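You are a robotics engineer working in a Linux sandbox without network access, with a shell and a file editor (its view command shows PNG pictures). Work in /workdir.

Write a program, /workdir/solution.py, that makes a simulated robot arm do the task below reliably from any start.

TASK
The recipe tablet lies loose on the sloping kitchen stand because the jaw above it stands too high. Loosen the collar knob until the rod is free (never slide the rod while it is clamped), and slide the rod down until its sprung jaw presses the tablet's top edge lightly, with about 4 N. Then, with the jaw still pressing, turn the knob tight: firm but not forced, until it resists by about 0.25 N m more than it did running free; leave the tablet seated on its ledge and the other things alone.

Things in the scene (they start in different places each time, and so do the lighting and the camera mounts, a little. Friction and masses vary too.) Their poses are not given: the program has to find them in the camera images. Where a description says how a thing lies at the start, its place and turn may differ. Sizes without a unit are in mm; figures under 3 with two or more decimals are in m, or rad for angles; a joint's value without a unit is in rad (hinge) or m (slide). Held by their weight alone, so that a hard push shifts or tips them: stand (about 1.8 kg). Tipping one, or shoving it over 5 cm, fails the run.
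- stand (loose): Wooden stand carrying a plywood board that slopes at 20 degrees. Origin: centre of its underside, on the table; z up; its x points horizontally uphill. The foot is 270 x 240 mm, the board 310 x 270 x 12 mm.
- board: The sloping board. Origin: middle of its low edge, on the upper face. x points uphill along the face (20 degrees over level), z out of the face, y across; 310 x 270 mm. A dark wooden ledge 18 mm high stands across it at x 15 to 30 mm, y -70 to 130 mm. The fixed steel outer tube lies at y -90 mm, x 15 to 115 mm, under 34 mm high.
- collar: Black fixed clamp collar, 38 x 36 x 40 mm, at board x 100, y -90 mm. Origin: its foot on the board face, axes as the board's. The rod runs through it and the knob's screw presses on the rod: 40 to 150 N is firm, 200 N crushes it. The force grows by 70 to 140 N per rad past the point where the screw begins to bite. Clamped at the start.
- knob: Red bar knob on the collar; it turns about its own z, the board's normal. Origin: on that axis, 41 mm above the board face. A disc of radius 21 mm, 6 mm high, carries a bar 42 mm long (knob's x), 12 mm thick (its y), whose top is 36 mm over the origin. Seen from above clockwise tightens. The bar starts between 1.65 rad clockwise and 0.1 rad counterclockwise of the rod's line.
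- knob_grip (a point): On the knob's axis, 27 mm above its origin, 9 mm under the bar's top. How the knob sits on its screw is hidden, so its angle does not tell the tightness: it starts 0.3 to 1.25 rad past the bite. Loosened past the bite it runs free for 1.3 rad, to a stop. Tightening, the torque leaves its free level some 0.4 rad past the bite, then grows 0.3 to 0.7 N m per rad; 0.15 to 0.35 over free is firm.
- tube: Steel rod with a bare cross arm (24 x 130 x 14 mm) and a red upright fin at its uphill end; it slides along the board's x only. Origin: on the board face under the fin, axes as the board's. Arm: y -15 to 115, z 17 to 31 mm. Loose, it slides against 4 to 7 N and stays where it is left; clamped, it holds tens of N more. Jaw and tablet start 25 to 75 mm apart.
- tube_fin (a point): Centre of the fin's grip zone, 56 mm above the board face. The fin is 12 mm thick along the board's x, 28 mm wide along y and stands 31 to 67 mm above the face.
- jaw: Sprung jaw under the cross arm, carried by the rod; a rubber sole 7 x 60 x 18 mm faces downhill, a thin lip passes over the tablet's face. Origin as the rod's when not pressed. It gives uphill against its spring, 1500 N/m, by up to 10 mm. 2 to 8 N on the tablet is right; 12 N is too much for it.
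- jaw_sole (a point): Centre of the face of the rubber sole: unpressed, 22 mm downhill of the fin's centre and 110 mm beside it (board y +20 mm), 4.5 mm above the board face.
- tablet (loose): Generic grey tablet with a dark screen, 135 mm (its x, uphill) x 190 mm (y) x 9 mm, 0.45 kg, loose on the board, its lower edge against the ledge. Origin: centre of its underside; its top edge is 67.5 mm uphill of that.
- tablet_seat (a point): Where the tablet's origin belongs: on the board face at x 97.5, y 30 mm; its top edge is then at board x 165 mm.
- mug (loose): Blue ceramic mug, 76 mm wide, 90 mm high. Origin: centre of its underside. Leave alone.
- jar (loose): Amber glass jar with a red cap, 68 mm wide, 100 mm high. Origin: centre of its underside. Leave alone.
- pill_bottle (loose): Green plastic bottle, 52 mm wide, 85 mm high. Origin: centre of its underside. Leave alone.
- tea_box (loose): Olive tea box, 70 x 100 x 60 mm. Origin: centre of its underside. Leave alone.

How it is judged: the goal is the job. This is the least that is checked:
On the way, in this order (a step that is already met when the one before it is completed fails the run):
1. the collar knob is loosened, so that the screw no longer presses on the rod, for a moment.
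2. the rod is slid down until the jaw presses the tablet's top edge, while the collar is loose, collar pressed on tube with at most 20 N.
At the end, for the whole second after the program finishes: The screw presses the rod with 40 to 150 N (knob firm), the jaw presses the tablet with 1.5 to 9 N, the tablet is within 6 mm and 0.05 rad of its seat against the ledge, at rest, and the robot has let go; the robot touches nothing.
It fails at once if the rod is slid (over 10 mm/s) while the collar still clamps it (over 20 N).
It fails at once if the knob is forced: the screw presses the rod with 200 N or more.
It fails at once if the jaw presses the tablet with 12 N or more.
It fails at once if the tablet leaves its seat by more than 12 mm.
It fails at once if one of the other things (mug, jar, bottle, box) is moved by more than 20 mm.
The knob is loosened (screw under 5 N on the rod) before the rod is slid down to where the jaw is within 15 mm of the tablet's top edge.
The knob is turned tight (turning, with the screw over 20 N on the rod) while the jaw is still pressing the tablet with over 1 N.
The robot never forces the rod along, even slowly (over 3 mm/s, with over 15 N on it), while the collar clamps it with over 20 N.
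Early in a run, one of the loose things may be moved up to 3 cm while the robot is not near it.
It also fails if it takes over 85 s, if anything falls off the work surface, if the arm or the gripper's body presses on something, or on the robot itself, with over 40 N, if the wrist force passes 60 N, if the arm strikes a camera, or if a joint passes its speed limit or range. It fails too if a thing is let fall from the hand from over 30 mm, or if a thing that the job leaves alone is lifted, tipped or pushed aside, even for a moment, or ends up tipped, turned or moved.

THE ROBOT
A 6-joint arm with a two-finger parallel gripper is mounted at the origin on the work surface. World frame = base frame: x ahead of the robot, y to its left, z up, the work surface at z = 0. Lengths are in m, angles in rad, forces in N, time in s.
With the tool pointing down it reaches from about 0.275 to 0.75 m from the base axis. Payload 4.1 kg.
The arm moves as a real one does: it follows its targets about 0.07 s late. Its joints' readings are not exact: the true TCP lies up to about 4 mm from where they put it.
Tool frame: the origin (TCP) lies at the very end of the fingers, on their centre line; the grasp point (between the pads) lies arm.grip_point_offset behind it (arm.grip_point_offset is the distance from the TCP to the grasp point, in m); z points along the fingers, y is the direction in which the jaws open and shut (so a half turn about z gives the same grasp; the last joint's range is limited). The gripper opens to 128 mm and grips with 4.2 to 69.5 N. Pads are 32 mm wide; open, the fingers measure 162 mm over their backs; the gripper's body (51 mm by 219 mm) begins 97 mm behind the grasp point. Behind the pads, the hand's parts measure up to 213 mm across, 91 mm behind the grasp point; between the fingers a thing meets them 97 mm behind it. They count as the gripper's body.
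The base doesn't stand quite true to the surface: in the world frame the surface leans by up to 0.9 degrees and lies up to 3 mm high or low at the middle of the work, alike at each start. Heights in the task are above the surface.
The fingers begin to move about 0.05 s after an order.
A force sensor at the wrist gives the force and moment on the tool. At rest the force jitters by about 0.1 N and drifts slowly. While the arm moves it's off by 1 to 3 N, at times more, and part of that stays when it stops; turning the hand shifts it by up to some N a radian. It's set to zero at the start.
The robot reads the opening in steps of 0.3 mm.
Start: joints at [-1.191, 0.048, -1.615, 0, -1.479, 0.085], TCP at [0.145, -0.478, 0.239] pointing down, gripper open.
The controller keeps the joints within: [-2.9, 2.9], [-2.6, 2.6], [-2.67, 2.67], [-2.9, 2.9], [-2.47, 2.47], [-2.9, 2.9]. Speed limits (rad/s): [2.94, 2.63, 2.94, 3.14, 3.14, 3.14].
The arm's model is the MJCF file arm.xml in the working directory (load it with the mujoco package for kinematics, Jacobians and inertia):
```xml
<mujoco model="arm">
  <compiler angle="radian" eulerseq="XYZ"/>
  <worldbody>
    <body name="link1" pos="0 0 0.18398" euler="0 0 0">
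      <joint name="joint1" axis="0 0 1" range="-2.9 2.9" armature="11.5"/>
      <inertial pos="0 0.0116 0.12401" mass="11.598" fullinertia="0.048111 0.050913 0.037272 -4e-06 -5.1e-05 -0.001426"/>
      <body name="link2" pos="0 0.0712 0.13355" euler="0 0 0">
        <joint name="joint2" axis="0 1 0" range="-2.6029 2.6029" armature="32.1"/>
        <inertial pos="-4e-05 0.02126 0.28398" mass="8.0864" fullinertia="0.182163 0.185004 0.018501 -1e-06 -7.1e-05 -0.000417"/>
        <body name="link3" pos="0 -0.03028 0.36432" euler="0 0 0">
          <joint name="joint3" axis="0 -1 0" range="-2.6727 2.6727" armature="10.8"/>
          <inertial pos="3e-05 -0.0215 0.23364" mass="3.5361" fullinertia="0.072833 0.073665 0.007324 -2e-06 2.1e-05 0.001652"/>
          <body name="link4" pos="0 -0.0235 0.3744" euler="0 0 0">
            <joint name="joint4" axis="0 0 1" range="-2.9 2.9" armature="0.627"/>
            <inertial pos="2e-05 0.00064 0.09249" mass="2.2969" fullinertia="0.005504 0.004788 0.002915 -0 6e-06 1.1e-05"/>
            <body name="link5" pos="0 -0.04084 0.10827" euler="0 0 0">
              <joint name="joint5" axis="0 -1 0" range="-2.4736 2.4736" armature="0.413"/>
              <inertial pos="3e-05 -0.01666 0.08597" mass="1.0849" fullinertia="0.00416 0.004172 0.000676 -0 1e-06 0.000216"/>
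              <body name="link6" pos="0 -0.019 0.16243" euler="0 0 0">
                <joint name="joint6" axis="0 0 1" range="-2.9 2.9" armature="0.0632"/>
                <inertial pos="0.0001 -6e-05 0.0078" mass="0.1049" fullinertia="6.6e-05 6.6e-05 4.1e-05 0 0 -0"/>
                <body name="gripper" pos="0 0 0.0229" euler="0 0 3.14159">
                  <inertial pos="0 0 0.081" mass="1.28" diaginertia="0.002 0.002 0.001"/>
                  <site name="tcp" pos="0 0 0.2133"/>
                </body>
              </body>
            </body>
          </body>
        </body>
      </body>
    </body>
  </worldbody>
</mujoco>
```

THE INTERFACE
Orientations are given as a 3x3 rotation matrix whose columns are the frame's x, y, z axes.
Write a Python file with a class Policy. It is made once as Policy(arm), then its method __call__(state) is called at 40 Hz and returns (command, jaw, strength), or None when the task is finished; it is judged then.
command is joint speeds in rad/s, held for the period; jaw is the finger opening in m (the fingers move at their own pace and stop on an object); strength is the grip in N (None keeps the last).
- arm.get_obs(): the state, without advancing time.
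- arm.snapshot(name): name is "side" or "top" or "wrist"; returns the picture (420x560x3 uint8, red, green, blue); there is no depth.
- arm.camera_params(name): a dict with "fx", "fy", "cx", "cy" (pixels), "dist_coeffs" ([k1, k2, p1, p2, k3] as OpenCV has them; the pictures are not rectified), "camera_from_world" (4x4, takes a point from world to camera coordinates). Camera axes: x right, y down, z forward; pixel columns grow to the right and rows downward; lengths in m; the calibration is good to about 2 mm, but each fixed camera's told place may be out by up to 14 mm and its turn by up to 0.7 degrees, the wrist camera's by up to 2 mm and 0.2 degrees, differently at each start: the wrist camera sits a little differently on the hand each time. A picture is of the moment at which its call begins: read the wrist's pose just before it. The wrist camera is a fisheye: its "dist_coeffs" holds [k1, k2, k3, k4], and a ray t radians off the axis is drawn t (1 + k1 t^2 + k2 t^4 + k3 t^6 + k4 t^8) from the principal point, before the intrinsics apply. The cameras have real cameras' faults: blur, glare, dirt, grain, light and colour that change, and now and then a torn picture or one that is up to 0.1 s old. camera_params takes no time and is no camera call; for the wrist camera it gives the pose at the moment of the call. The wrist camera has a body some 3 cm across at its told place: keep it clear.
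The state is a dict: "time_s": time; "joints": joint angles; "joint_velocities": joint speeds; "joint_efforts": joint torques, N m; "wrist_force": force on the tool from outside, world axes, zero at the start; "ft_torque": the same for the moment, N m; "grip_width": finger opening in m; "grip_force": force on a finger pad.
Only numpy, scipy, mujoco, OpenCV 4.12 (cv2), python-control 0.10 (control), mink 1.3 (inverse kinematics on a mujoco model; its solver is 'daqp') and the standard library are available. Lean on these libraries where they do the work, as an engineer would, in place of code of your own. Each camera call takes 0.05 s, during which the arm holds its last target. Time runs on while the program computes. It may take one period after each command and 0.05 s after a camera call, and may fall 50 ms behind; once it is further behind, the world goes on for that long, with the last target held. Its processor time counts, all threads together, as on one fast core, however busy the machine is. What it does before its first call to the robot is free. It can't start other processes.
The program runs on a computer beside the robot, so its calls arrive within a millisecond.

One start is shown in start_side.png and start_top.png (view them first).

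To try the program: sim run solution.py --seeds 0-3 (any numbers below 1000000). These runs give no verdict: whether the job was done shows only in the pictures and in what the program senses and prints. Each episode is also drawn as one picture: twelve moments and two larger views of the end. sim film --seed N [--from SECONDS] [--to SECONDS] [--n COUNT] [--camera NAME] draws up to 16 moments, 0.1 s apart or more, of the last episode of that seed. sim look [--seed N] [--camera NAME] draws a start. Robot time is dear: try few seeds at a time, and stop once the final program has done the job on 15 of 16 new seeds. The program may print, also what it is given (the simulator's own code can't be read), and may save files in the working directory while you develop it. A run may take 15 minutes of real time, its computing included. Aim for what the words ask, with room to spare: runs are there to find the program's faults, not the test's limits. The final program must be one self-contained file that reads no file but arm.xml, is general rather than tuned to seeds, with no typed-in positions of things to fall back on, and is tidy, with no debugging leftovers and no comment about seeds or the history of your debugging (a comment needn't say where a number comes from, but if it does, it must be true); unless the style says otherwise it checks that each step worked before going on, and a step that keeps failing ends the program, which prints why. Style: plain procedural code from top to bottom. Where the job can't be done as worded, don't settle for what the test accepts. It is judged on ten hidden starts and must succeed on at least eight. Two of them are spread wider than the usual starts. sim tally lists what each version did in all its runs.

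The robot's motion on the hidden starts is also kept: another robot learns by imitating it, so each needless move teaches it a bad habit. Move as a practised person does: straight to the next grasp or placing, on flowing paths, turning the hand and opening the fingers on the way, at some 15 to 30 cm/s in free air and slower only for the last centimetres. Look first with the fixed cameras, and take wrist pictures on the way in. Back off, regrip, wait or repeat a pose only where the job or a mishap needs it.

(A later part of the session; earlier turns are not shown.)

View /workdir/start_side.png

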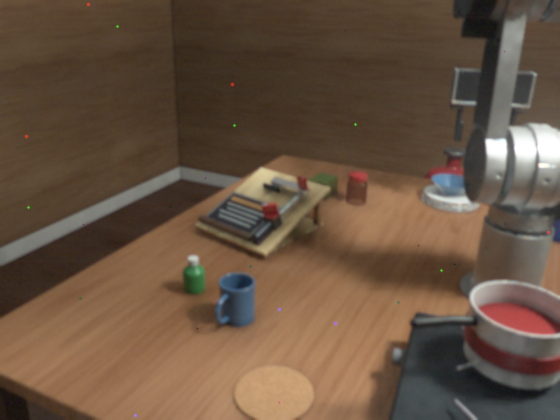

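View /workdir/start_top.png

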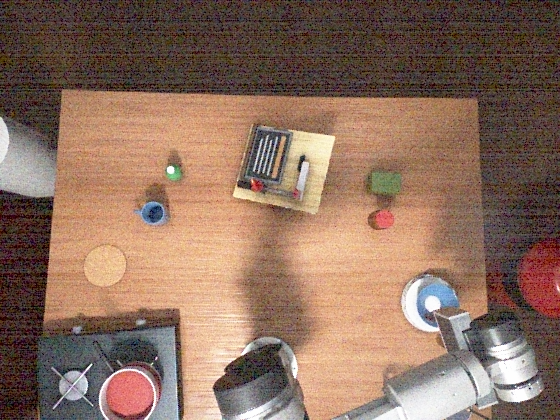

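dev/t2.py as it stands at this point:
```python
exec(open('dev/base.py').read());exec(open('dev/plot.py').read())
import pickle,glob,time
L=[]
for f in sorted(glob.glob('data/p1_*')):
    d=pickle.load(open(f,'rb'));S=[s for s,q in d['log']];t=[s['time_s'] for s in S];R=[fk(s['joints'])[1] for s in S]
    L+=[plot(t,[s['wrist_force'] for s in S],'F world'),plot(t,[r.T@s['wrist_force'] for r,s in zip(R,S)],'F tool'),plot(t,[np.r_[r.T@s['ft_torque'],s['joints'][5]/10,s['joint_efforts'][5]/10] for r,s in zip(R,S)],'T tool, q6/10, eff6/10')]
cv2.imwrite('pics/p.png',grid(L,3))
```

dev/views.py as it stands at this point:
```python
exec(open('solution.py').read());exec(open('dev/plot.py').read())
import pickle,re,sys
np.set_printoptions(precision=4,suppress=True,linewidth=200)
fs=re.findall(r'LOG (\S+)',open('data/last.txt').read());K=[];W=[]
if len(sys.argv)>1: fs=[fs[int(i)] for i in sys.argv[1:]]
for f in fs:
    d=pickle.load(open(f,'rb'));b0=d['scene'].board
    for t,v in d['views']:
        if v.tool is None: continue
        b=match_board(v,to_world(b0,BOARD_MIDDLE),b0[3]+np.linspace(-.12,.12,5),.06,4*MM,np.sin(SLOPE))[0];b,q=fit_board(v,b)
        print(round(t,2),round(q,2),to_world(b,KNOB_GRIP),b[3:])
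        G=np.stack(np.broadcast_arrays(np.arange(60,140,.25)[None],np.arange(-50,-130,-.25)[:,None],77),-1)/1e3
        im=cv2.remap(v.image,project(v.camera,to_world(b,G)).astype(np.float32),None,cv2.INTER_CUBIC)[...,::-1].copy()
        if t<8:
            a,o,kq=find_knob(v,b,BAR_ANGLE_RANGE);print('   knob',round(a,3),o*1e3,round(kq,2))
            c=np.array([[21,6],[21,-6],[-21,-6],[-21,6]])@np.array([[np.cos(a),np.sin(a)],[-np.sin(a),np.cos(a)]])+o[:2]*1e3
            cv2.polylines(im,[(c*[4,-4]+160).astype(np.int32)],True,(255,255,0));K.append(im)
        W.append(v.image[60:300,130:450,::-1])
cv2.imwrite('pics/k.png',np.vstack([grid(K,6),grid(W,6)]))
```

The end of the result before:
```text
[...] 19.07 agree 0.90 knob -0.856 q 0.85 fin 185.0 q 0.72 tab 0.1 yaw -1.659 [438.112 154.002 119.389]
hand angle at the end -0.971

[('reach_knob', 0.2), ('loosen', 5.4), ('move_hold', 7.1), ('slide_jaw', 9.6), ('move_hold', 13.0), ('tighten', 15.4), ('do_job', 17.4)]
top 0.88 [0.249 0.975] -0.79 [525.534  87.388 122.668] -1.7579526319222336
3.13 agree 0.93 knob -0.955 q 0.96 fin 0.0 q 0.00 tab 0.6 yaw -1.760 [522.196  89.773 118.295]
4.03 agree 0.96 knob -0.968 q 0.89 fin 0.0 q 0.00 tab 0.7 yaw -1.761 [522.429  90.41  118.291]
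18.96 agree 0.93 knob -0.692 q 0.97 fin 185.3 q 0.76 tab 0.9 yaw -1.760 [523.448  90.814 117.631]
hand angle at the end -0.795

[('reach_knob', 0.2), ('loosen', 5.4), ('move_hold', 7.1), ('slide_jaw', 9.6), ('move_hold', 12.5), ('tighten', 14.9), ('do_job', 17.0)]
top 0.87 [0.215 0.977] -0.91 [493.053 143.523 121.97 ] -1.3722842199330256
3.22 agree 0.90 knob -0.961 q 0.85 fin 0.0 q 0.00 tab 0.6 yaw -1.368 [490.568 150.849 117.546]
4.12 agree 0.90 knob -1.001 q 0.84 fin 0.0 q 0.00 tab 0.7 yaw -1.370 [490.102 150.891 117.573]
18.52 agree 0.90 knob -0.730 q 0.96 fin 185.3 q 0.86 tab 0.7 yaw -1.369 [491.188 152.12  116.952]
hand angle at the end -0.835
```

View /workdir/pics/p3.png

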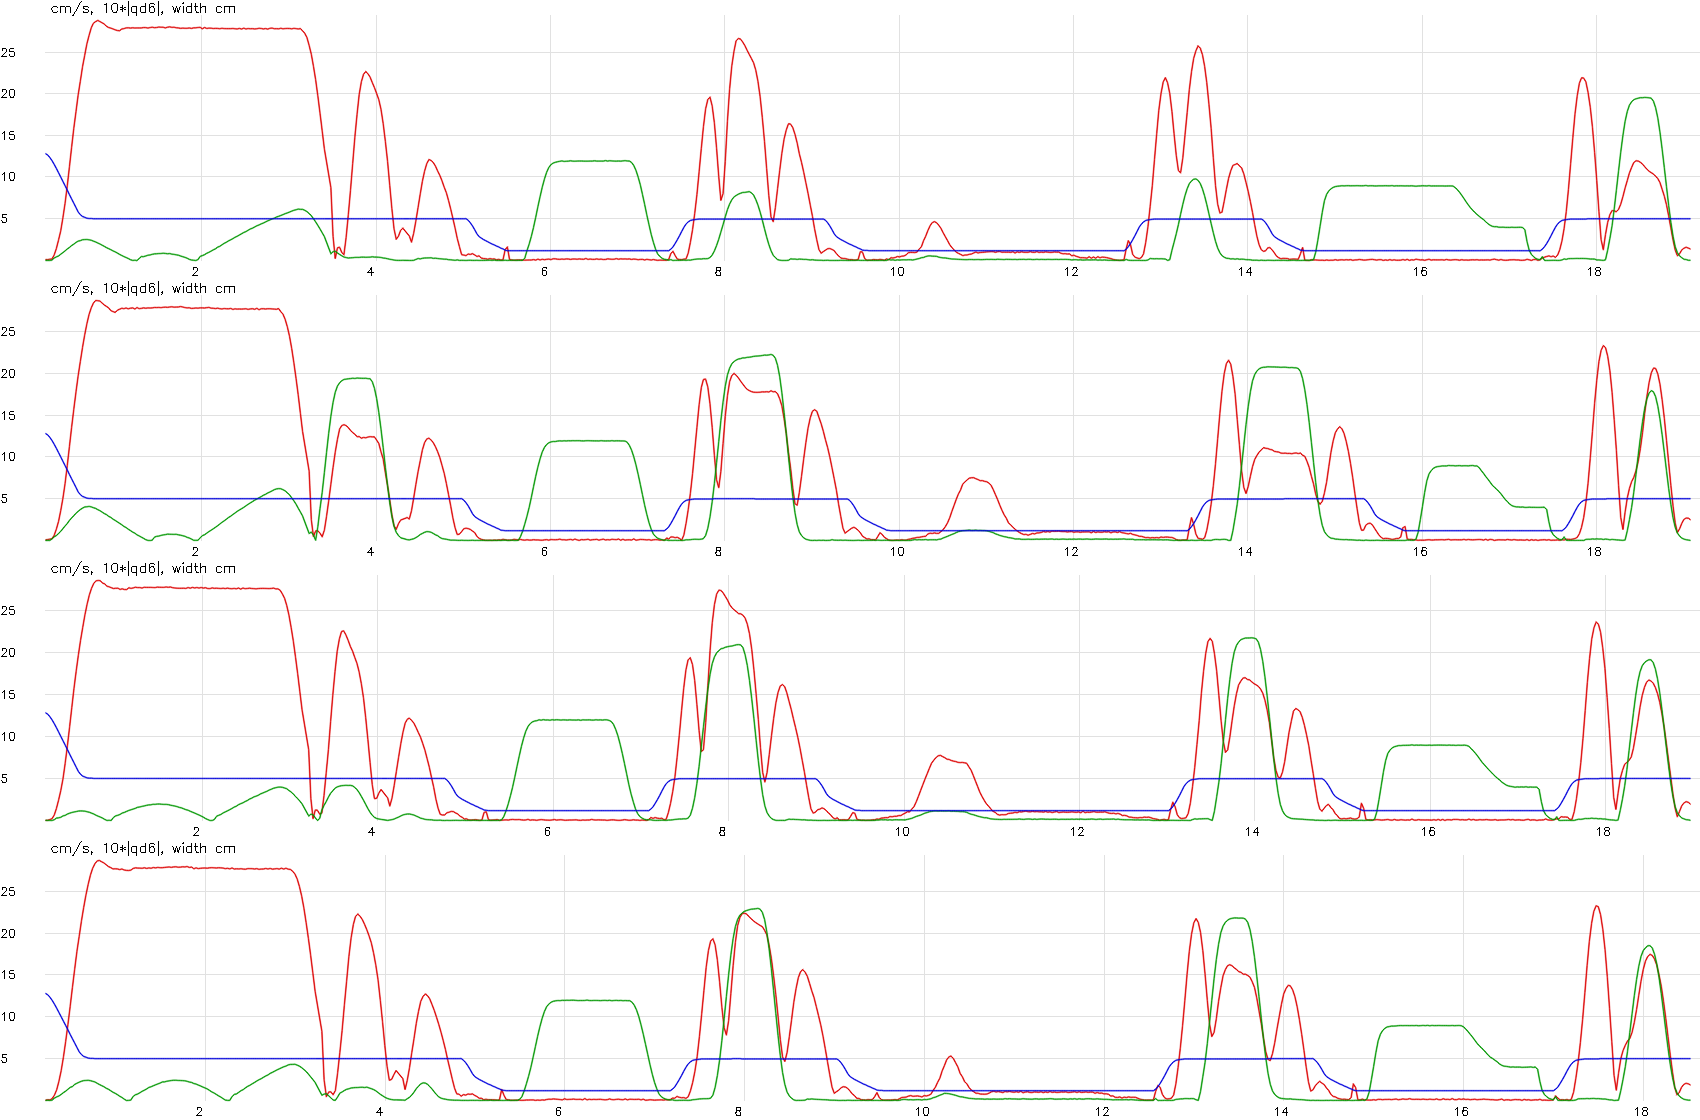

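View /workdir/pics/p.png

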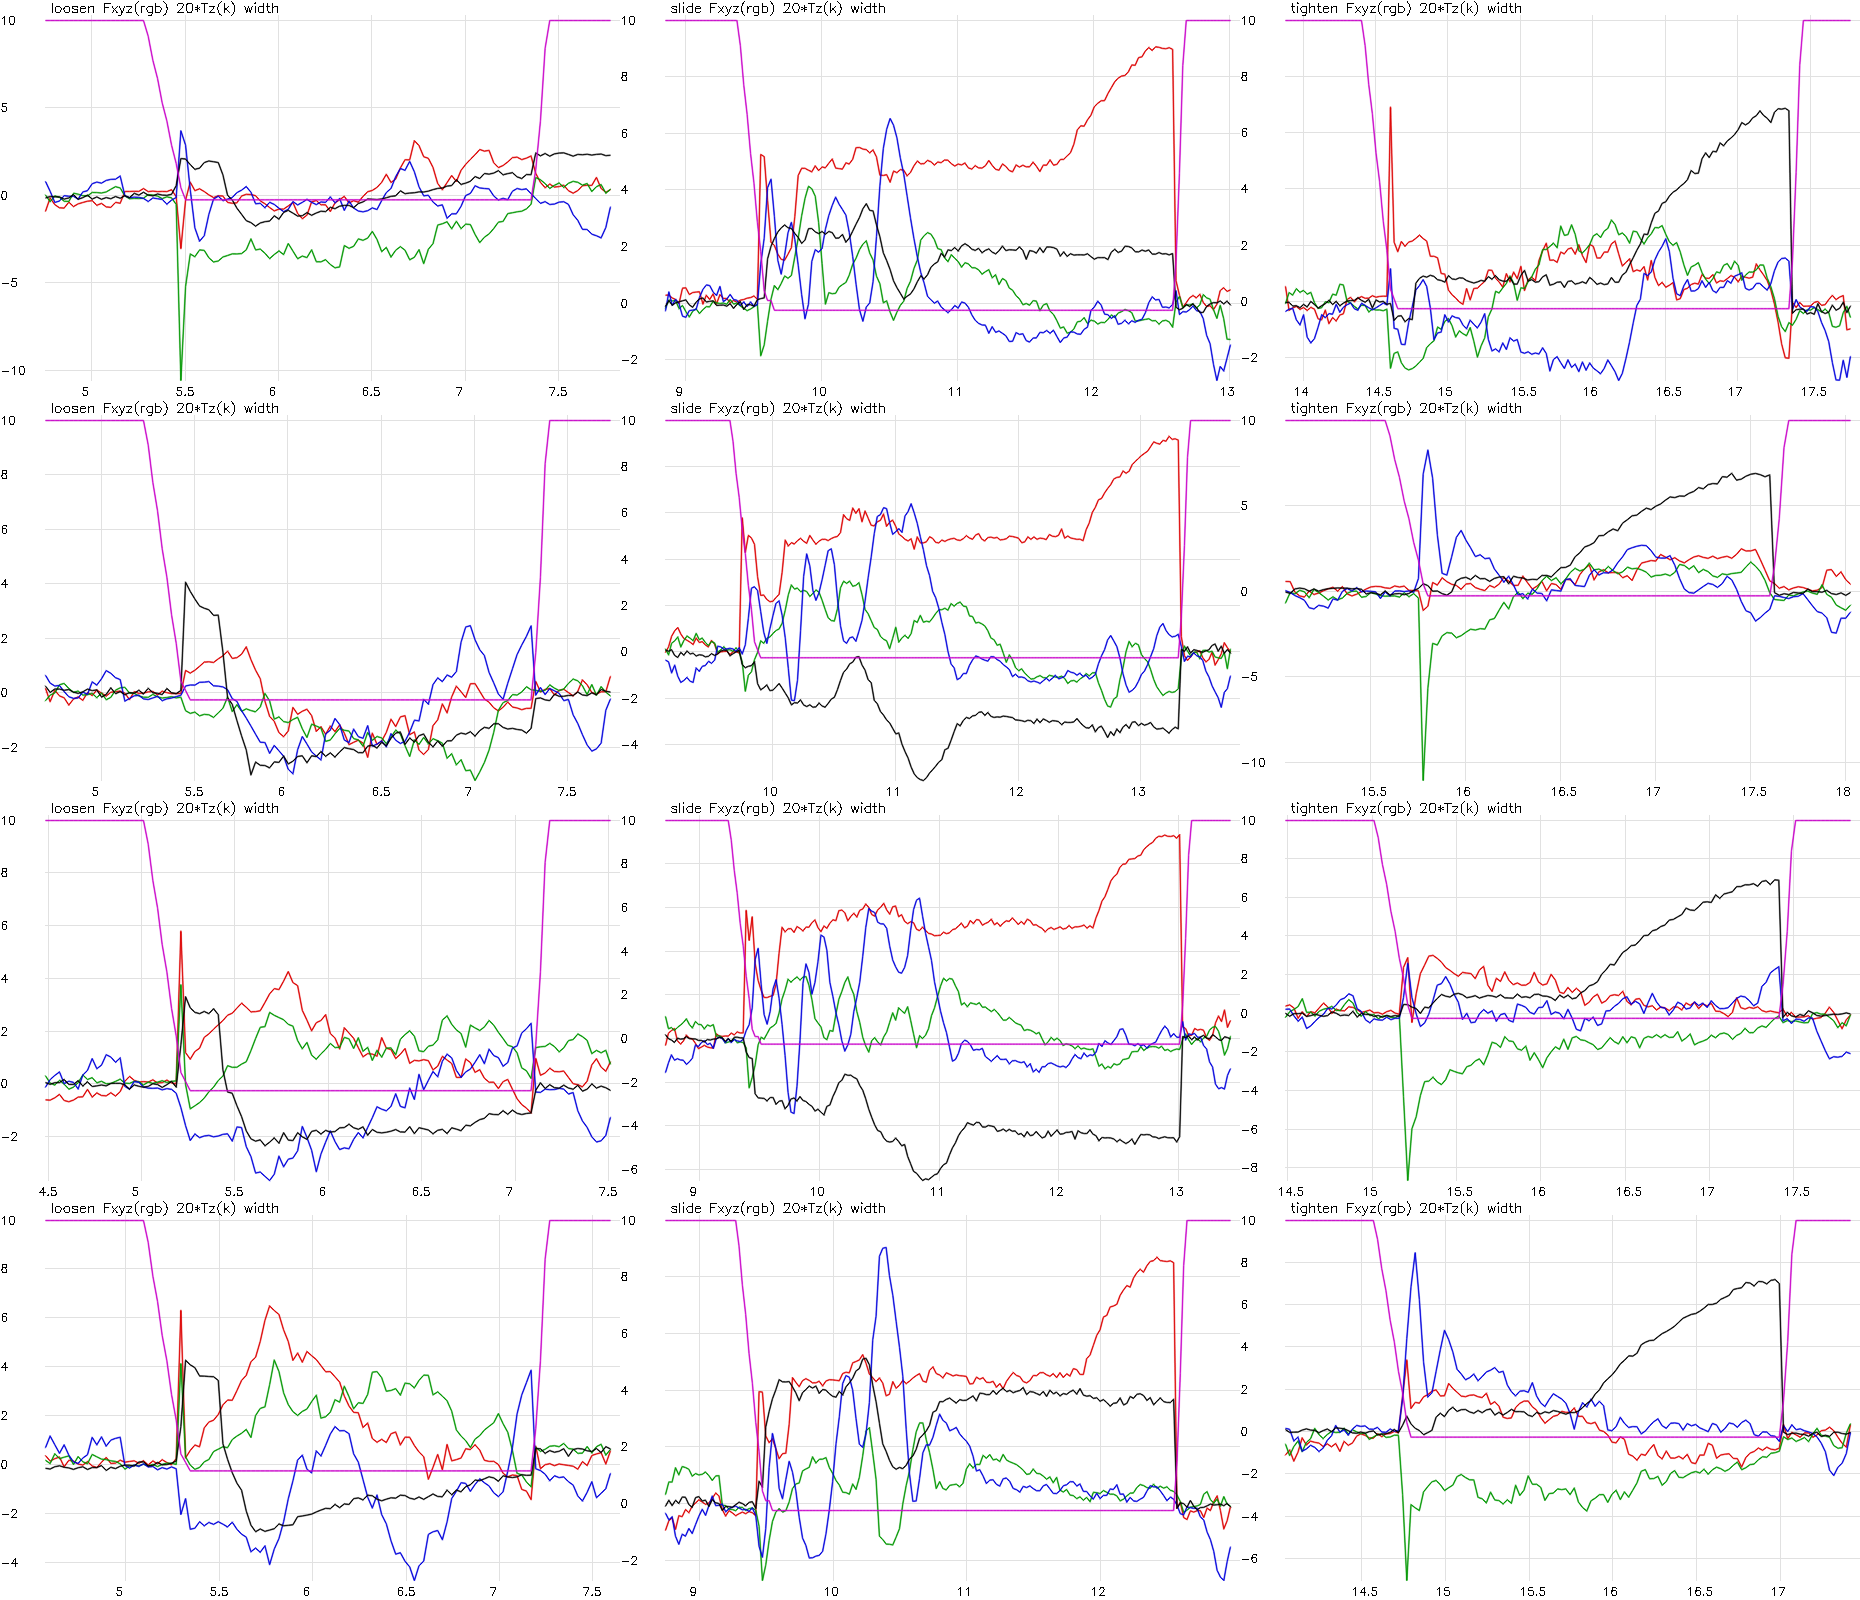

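```bash
cd /workdir; cat > dev/ds.py <<'E'
exec(open('solution.py').read());exec(open('dev/plot.py').read())
import pickle,glob
S={}
for f in sorted(glob.glob('data/r_*')):
    d=pickle.load(open(f,'rb'));v=d['views'][0][1];b0=d['scene'].board;w=d['views'][2][1]
    if w.tool is None: continue
    b=fit_board(w,match_board(w,to_world(b0,BOARD_MIDDLE),b0[3]+np.linspace(-.12,.12,5),.06,4*MM,np.sin(SLOPE))[0])[0]
    S[round(v.camera['camera_from_world'][0,3],5)]=[v,find_knob(w,b,(-1.9,.35))[0]]
out=list(S.values())
for f in sorted(glob.glob('data/p0_*')):
    d=pickle.load(open(f,'rb'));k=round(d['top'][0]['camera_from_world'][0,3],5)
    if k in S: out.append([SimpleNamespace(camera=d['top'][0],image=d['top'][2],tool=None),S[k][1]])
K=[]
for o in out:
    v=o[0];rough = match_board(v, (0.52, 0), np.radians(np.arange(-180, 180, 10)), 0.36, 9 * MM, 0)
    b=max((fit_board(v,g) for g in rough[:3]),key=lambda f:f[1])[0];o.append(b)
    G=np.stack(np.broadcast_arrays(np.arange(60,140,.25)[None],np.arange(-50,-130,-.25)[:,None],77),-1)/1e3
    im=cv2.remap(v.image,project(v.camera,to_world(b,G)).astype(np.float32),None,cv2.INTER_CUBIC)[...,::-1].copy();a=o[1]
    c=np.array([[21,6],[21,-6],[-21,-6],[-21,6]])@np.array([[np.cos(a),np.sin(a)],[-np.sin(a),np.cos(a)]])
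    cv2.polylines(im,[(c*[4,-4]+160).astype(np.int32)],True,(255,255,0));K.append(im)
pickle.dump(out,open('data/ds.pkl','wb'));cv2.imwrite('pics/k.png',grid(K[:24],6))
E
python3 dev/ds.py
```

View /workdir/pics/k.png

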